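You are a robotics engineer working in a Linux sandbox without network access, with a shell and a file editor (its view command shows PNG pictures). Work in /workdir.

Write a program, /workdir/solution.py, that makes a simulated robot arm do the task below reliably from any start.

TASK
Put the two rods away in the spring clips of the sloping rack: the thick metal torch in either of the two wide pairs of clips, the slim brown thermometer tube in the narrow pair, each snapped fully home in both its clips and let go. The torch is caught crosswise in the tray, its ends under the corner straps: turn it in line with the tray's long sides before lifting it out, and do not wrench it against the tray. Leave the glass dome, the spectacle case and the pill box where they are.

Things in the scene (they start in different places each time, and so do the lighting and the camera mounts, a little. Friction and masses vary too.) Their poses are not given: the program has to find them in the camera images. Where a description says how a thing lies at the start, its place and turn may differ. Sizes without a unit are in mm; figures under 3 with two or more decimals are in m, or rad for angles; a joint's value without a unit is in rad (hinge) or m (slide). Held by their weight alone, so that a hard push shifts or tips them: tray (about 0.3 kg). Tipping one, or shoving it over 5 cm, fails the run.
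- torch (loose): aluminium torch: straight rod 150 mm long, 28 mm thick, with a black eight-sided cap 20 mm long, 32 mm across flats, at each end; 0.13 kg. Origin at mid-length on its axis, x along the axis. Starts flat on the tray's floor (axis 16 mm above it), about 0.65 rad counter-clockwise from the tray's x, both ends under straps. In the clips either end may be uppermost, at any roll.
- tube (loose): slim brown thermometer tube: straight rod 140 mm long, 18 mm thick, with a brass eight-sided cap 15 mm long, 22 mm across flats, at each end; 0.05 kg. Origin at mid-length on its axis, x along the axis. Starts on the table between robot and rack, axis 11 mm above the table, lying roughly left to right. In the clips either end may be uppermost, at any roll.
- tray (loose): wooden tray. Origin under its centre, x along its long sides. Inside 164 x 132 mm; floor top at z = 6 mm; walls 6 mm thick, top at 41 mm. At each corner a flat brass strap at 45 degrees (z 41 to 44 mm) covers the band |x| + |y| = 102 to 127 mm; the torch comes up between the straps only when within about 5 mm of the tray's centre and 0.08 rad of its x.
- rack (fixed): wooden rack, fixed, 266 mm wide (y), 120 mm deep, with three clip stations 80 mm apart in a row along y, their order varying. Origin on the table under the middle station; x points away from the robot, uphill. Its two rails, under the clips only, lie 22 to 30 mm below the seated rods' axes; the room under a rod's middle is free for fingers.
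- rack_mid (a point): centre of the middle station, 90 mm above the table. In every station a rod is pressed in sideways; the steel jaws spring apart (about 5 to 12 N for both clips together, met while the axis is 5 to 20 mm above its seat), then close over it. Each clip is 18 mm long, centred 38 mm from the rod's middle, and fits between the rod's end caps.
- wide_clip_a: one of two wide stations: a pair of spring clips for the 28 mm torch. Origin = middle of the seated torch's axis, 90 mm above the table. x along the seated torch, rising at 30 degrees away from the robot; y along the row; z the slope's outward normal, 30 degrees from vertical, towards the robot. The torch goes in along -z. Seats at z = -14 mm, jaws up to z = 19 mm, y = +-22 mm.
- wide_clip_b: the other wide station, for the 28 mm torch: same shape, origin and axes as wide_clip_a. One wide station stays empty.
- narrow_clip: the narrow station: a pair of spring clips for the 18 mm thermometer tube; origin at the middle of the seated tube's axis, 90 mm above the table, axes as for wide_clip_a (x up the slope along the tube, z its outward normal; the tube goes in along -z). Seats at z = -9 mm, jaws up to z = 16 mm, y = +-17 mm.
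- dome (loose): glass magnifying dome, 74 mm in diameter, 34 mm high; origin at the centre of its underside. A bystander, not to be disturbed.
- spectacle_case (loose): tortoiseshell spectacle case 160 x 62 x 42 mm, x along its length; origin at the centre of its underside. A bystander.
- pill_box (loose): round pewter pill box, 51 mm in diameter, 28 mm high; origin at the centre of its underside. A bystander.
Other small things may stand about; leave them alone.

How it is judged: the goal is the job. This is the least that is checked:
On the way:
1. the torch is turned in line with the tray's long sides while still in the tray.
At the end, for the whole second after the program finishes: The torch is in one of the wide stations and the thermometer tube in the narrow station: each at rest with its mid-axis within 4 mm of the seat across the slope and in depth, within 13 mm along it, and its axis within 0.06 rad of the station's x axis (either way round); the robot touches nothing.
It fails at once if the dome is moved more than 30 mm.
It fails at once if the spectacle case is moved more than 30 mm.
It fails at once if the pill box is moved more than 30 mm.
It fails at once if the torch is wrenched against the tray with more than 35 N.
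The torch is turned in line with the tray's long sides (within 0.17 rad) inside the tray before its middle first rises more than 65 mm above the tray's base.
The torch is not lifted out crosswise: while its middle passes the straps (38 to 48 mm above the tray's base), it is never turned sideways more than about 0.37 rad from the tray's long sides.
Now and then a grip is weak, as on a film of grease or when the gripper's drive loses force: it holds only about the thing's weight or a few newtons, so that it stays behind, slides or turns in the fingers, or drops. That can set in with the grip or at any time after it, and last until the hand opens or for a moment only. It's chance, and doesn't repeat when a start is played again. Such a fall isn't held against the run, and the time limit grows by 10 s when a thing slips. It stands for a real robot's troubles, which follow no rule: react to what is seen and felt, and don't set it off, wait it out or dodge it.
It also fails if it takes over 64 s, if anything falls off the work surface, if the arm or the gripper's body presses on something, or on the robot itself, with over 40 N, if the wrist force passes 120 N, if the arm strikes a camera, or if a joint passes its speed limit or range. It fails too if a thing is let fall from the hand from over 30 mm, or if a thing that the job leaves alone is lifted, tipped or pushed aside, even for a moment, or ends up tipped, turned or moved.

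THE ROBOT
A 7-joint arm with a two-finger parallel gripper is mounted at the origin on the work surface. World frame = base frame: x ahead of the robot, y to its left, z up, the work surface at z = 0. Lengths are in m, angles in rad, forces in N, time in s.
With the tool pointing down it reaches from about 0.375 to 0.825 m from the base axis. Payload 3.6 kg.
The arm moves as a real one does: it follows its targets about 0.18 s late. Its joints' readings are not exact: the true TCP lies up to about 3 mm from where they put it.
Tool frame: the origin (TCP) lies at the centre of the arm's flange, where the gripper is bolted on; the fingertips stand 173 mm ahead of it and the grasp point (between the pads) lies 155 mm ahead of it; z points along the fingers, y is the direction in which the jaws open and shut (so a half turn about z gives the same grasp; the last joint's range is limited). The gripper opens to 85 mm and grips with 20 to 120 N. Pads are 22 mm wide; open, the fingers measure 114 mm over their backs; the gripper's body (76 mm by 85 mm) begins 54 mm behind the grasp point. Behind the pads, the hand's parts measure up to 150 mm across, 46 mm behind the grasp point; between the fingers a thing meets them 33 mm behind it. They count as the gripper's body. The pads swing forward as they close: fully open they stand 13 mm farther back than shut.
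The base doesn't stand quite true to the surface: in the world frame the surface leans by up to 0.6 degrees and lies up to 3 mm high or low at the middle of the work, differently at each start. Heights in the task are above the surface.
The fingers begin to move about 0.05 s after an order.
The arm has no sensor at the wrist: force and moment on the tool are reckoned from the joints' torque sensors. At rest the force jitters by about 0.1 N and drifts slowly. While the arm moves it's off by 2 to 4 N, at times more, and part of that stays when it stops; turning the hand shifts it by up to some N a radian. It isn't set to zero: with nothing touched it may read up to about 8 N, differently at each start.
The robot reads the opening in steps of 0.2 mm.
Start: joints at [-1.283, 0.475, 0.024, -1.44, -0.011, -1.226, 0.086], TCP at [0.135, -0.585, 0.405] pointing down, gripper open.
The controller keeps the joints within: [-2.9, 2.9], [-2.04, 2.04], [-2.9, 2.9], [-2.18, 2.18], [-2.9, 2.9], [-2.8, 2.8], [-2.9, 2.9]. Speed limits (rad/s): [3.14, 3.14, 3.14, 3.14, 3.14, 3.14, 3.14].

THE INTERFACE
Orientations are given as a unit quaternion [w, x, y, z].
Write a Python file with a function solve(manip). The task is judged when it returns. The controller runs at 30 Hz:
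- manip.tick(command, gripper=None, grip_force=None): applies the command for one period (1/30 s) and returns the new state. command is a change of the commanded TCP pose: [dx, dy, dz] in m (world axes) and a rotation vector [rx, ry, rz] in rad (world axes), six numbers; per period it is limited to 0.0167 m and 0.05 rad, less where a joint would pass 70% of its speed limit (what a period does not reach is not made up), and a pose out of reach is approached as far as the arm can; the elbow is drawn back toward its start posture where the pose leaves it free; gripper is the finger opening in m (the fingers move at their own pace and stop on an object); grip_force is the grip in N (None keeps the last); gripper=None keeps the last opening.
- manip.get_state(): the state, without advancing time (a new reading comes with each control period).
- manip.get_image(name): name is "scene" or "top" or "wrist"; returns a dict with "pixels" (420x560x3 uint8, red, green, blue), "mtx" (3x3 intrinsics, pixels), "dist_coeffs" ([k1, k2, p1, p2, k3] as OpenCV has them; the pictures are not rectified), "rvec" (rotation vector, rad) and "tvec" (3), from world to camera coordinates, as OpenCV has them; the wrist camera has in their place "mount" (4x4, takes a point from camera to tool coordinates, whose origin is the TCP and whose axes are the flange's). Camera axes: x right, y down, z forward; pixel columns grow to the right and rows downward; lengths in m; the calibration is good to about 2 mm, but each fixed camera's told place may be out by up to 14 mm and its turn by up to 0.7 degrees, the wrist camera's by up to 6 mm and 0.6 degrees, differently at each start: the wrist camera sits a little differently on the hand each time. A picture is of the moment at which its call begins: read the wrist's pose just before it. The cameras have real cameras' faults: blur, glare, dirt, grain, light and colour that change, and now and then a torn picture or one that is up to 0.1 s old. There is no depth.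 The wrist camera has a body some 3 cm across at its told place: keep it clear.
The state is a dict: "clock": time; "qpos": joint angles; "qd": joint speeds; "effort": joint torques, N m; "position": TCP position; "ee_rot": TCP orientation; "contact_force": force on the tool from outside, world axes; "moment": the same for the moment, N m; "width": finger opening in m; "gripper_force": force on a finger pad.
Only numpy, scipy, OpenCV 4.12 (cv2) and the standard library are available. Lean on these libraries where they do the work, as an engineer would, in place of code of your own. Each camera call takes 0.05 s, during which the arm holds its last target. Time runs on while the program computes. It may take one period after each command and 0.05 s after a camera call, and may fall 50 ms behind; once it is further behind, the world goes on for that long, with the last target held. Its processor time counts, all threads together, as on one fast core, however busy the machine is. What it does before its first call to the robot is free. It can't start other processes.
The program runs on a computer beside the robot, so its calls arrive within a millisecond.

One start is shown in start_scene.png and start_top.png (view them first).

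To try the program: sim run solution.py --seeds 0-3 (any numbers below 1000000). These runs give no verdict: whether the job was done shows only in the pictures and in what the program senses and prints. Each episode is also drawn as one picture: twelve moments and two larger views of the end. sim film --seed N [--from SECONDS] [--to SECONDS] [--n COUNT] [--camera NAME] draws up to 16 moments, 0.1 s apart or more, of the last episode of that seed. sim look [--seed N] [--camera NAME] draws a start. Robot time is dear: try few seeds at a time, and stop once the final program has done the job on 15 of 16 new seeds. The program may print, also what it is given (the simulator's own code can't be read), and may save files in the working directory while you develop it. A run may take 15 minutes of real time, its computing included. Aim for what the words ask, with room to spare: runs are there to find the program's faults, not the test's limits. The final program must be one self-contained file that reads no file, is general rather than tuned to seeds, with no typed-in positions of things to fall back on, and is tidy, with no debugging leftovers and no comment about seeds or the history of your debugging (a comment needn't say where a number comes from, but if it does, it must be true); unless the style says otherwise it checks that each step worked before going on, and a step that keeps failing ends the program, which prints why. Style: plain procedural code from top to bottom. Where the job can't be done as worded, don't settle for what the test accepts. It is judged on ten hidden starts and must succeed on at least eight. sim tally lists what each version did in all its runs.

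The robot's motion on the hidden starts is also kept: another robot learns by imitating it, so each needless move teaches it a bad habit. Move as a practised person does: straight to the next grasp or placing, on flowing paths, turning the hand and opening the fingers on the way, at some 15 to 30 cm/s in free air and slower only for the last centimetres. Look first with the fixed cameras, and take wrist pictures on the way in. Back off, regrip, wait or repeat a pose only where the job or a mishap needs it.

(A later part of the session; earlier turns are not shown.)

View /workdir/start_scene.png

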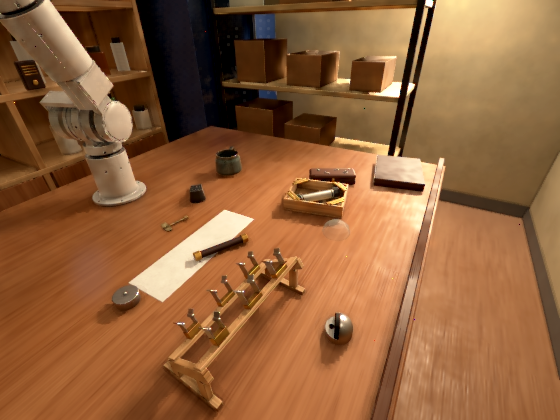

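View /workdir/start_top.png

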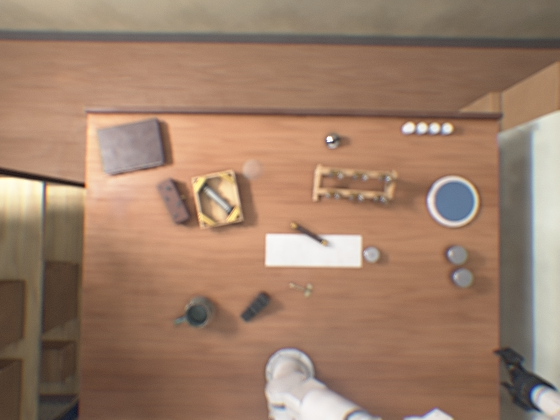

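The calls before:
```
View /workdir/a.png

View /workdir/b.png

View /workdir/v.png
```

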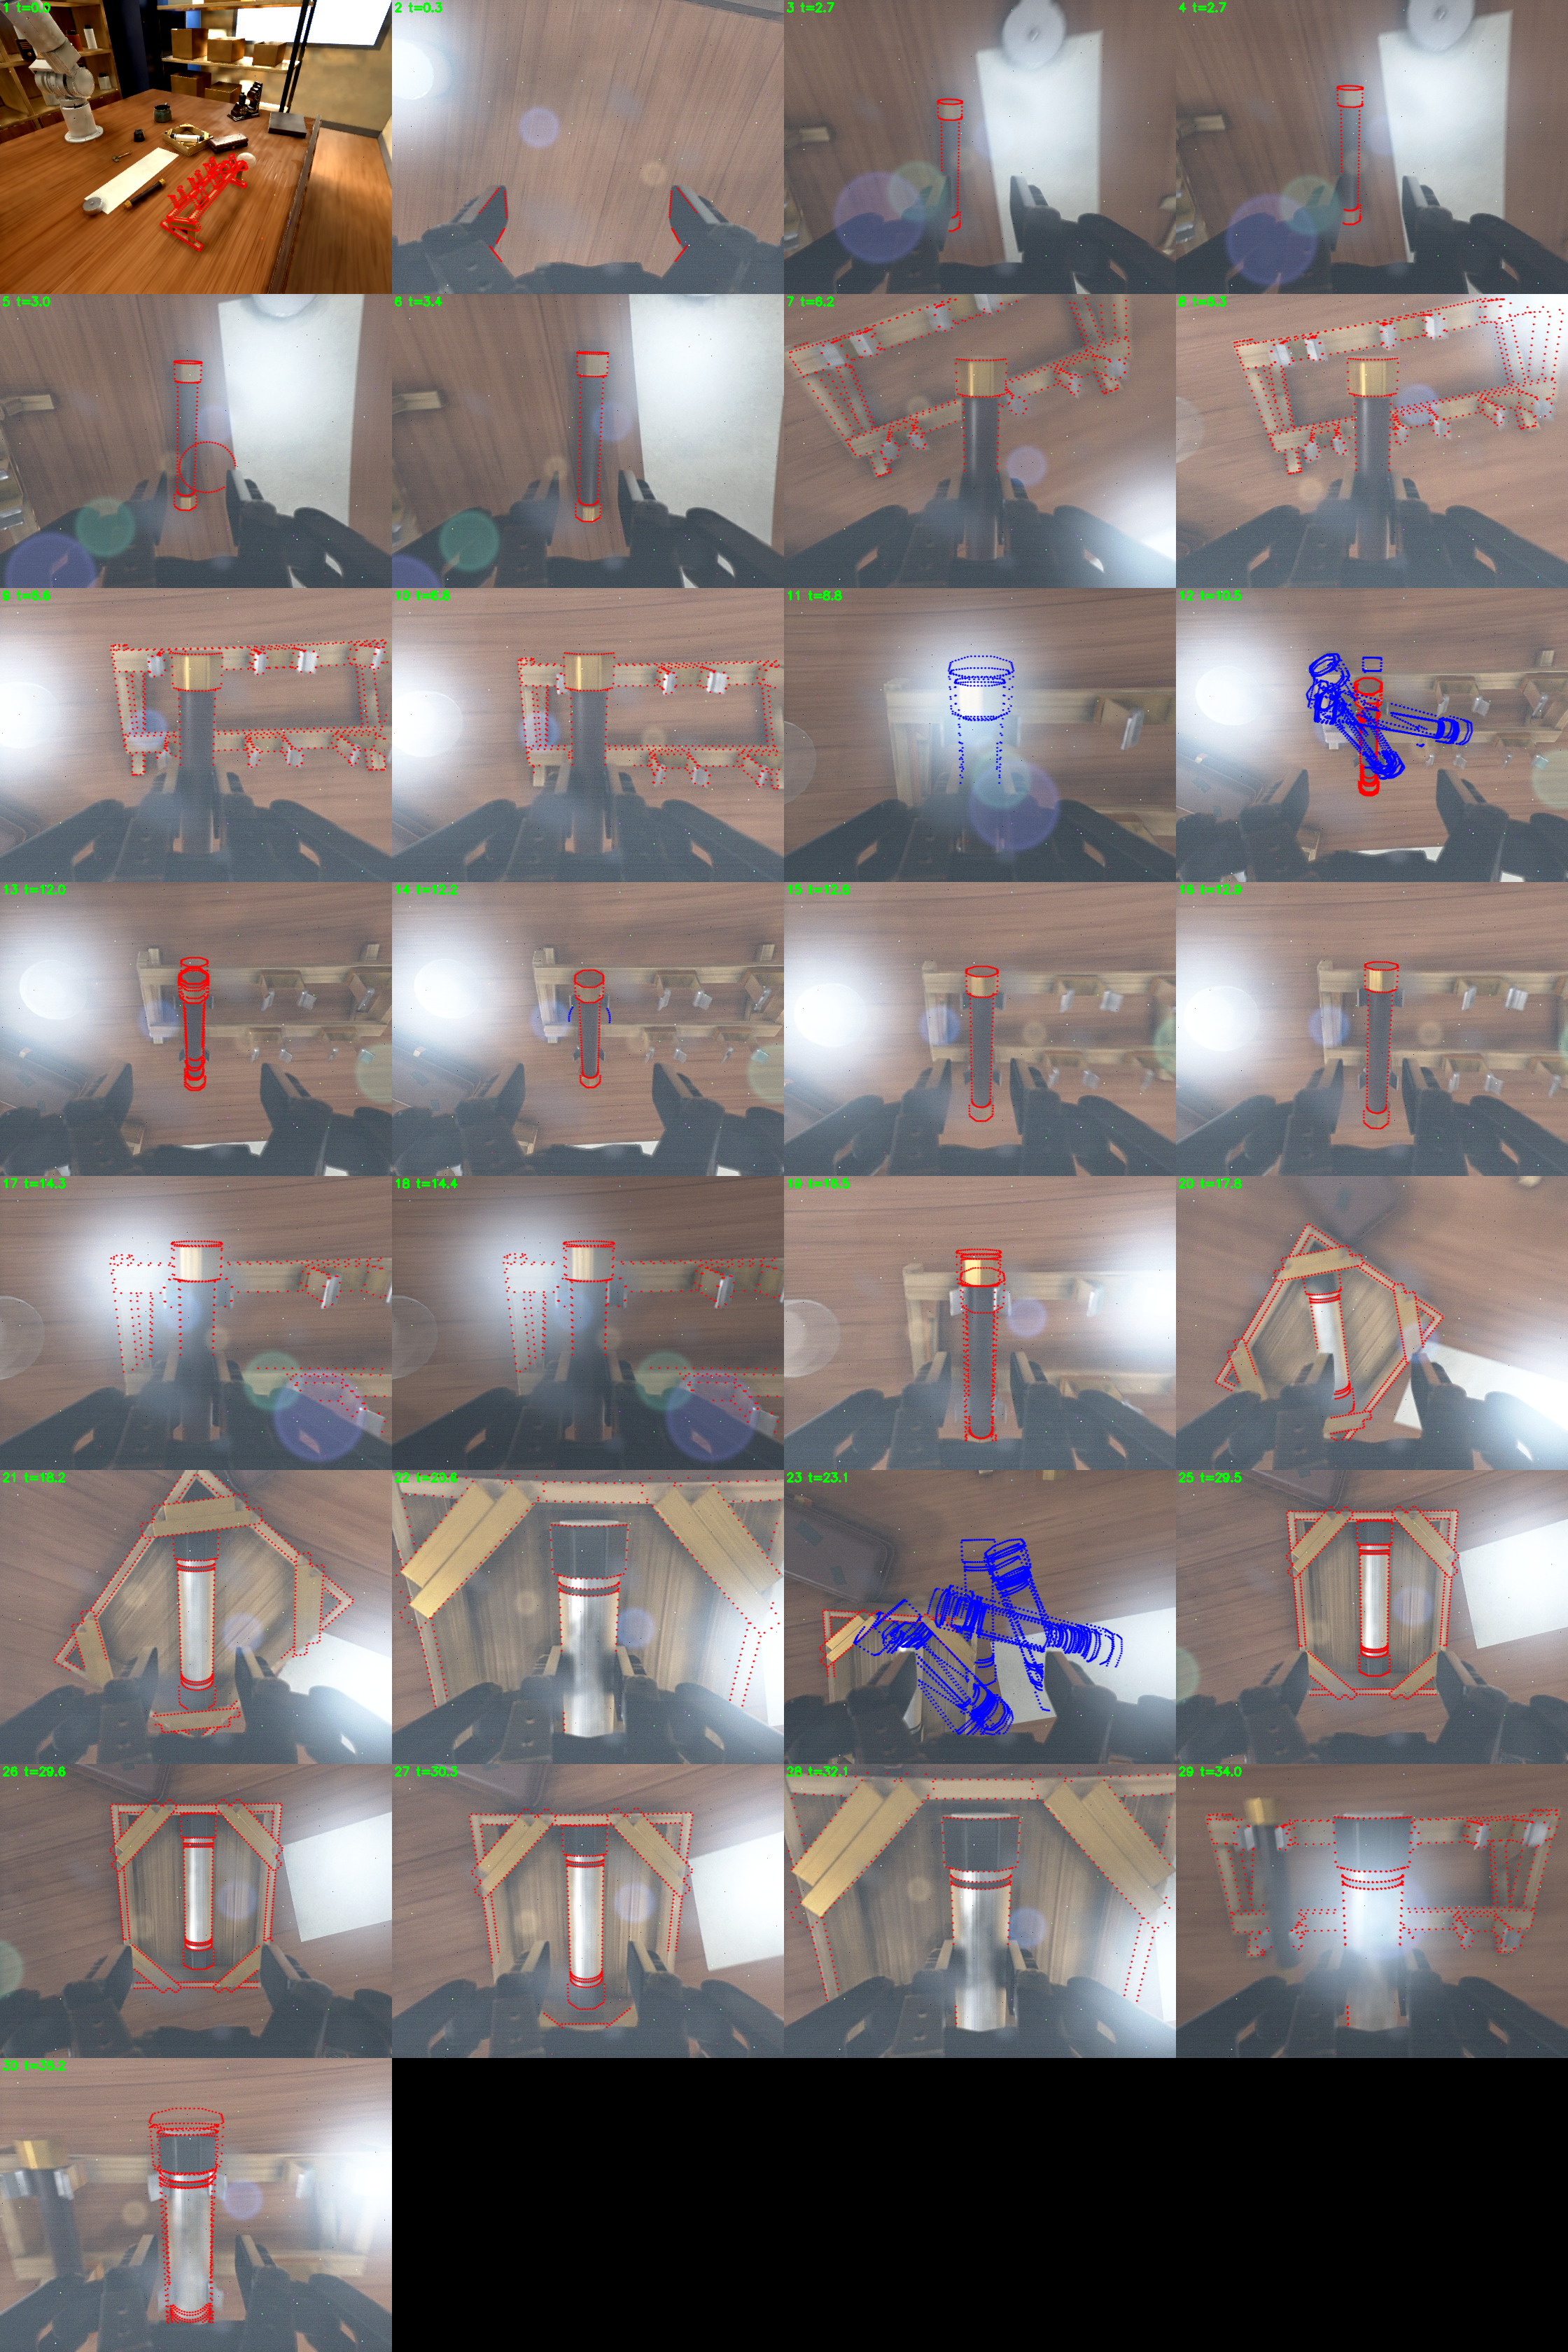

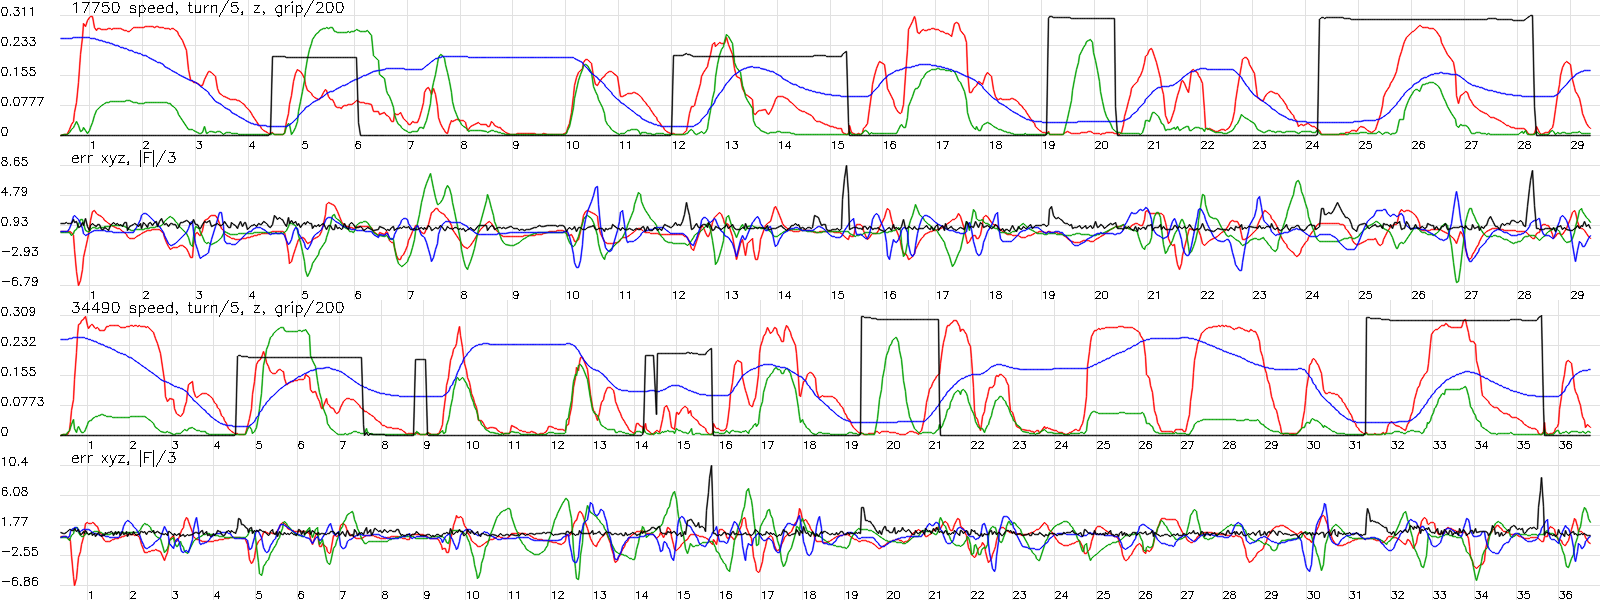

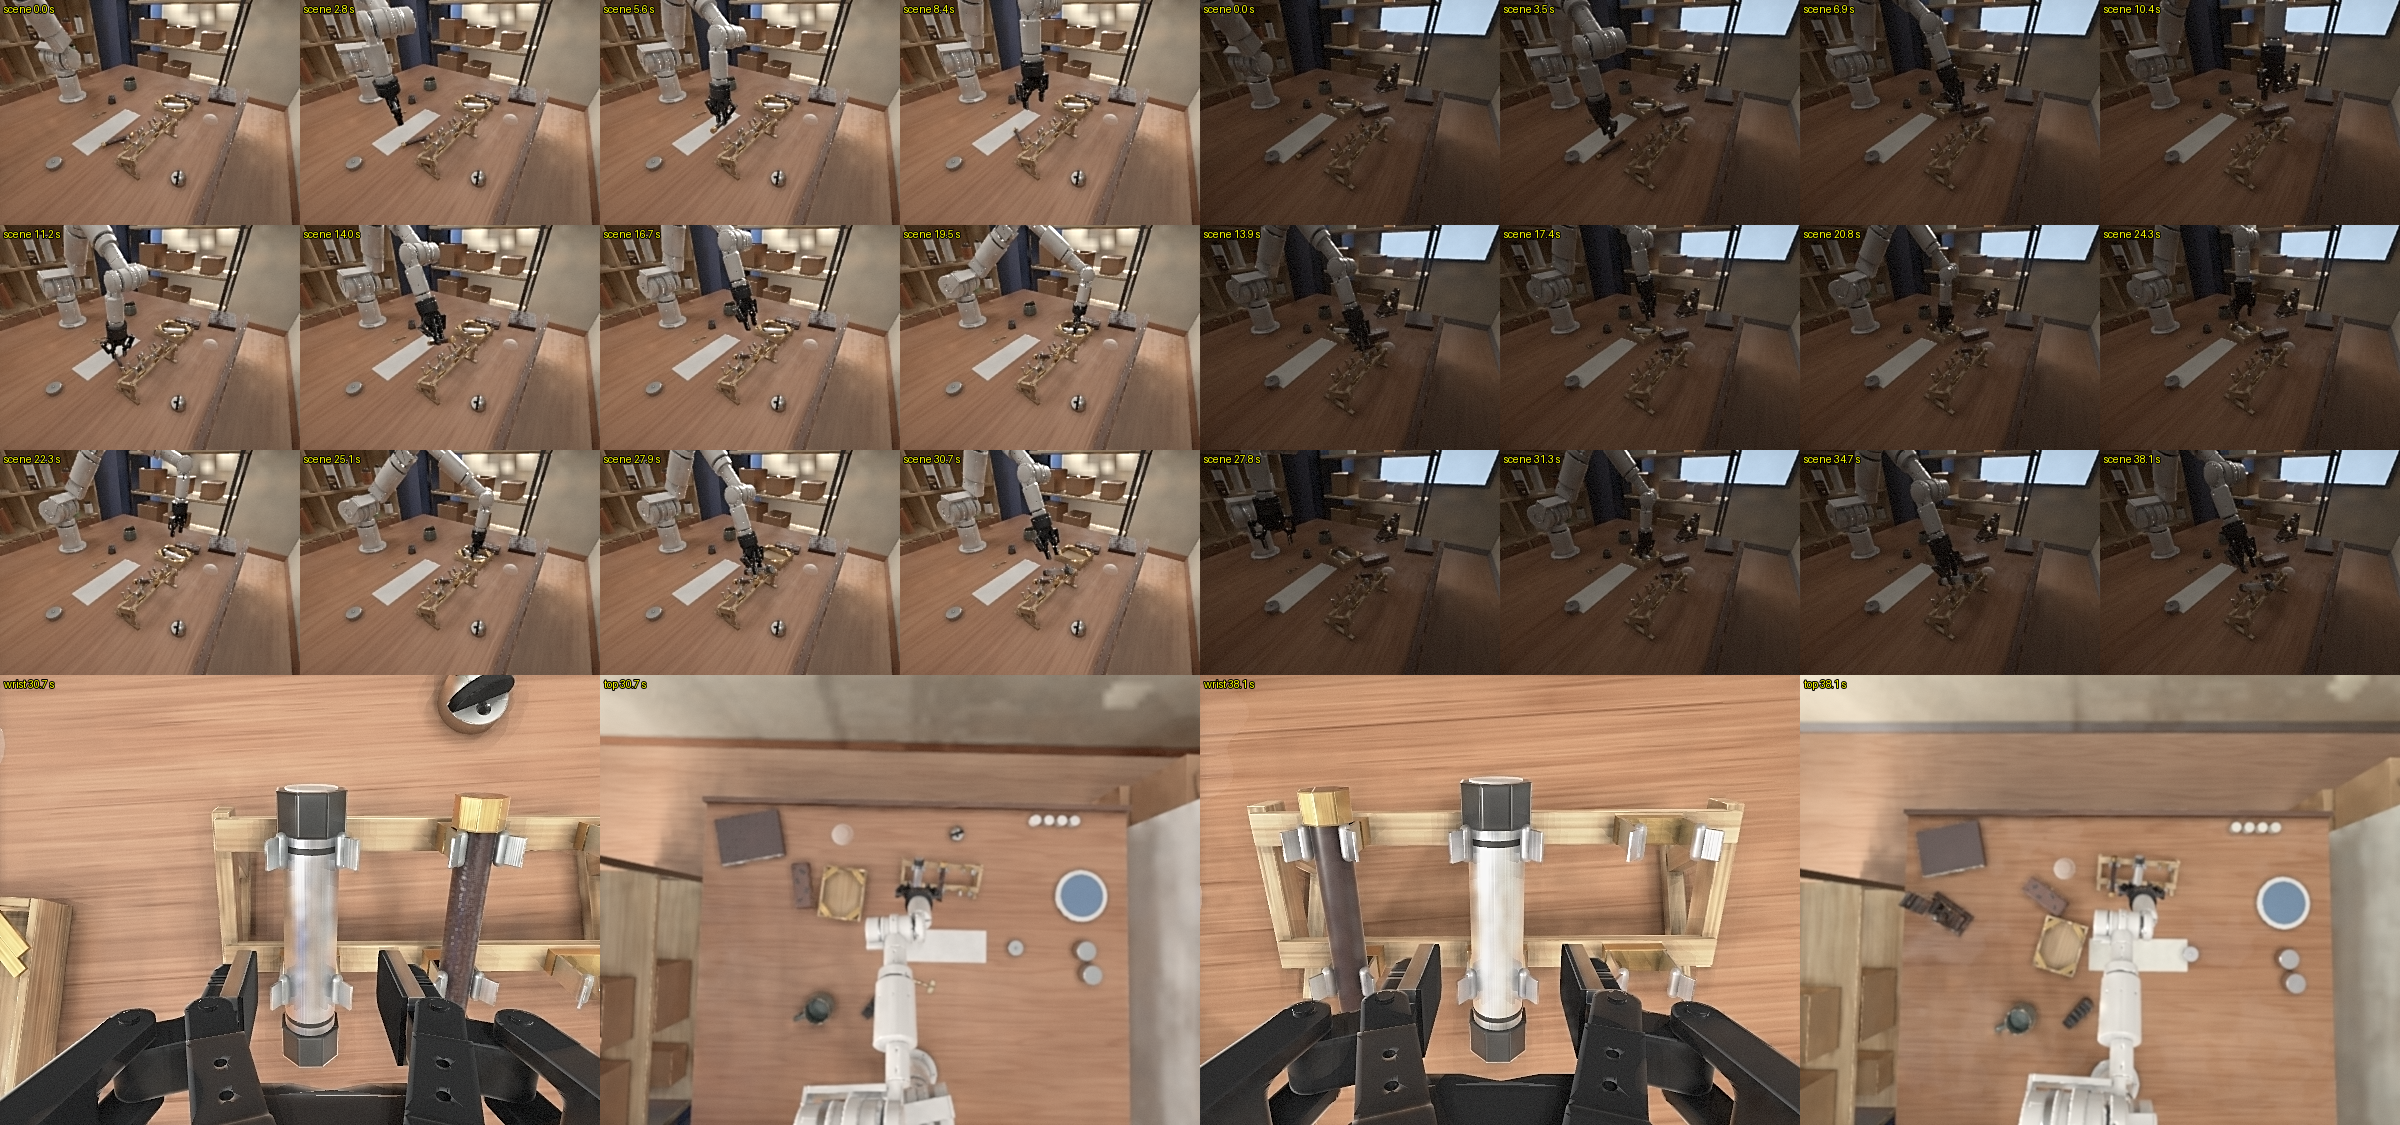

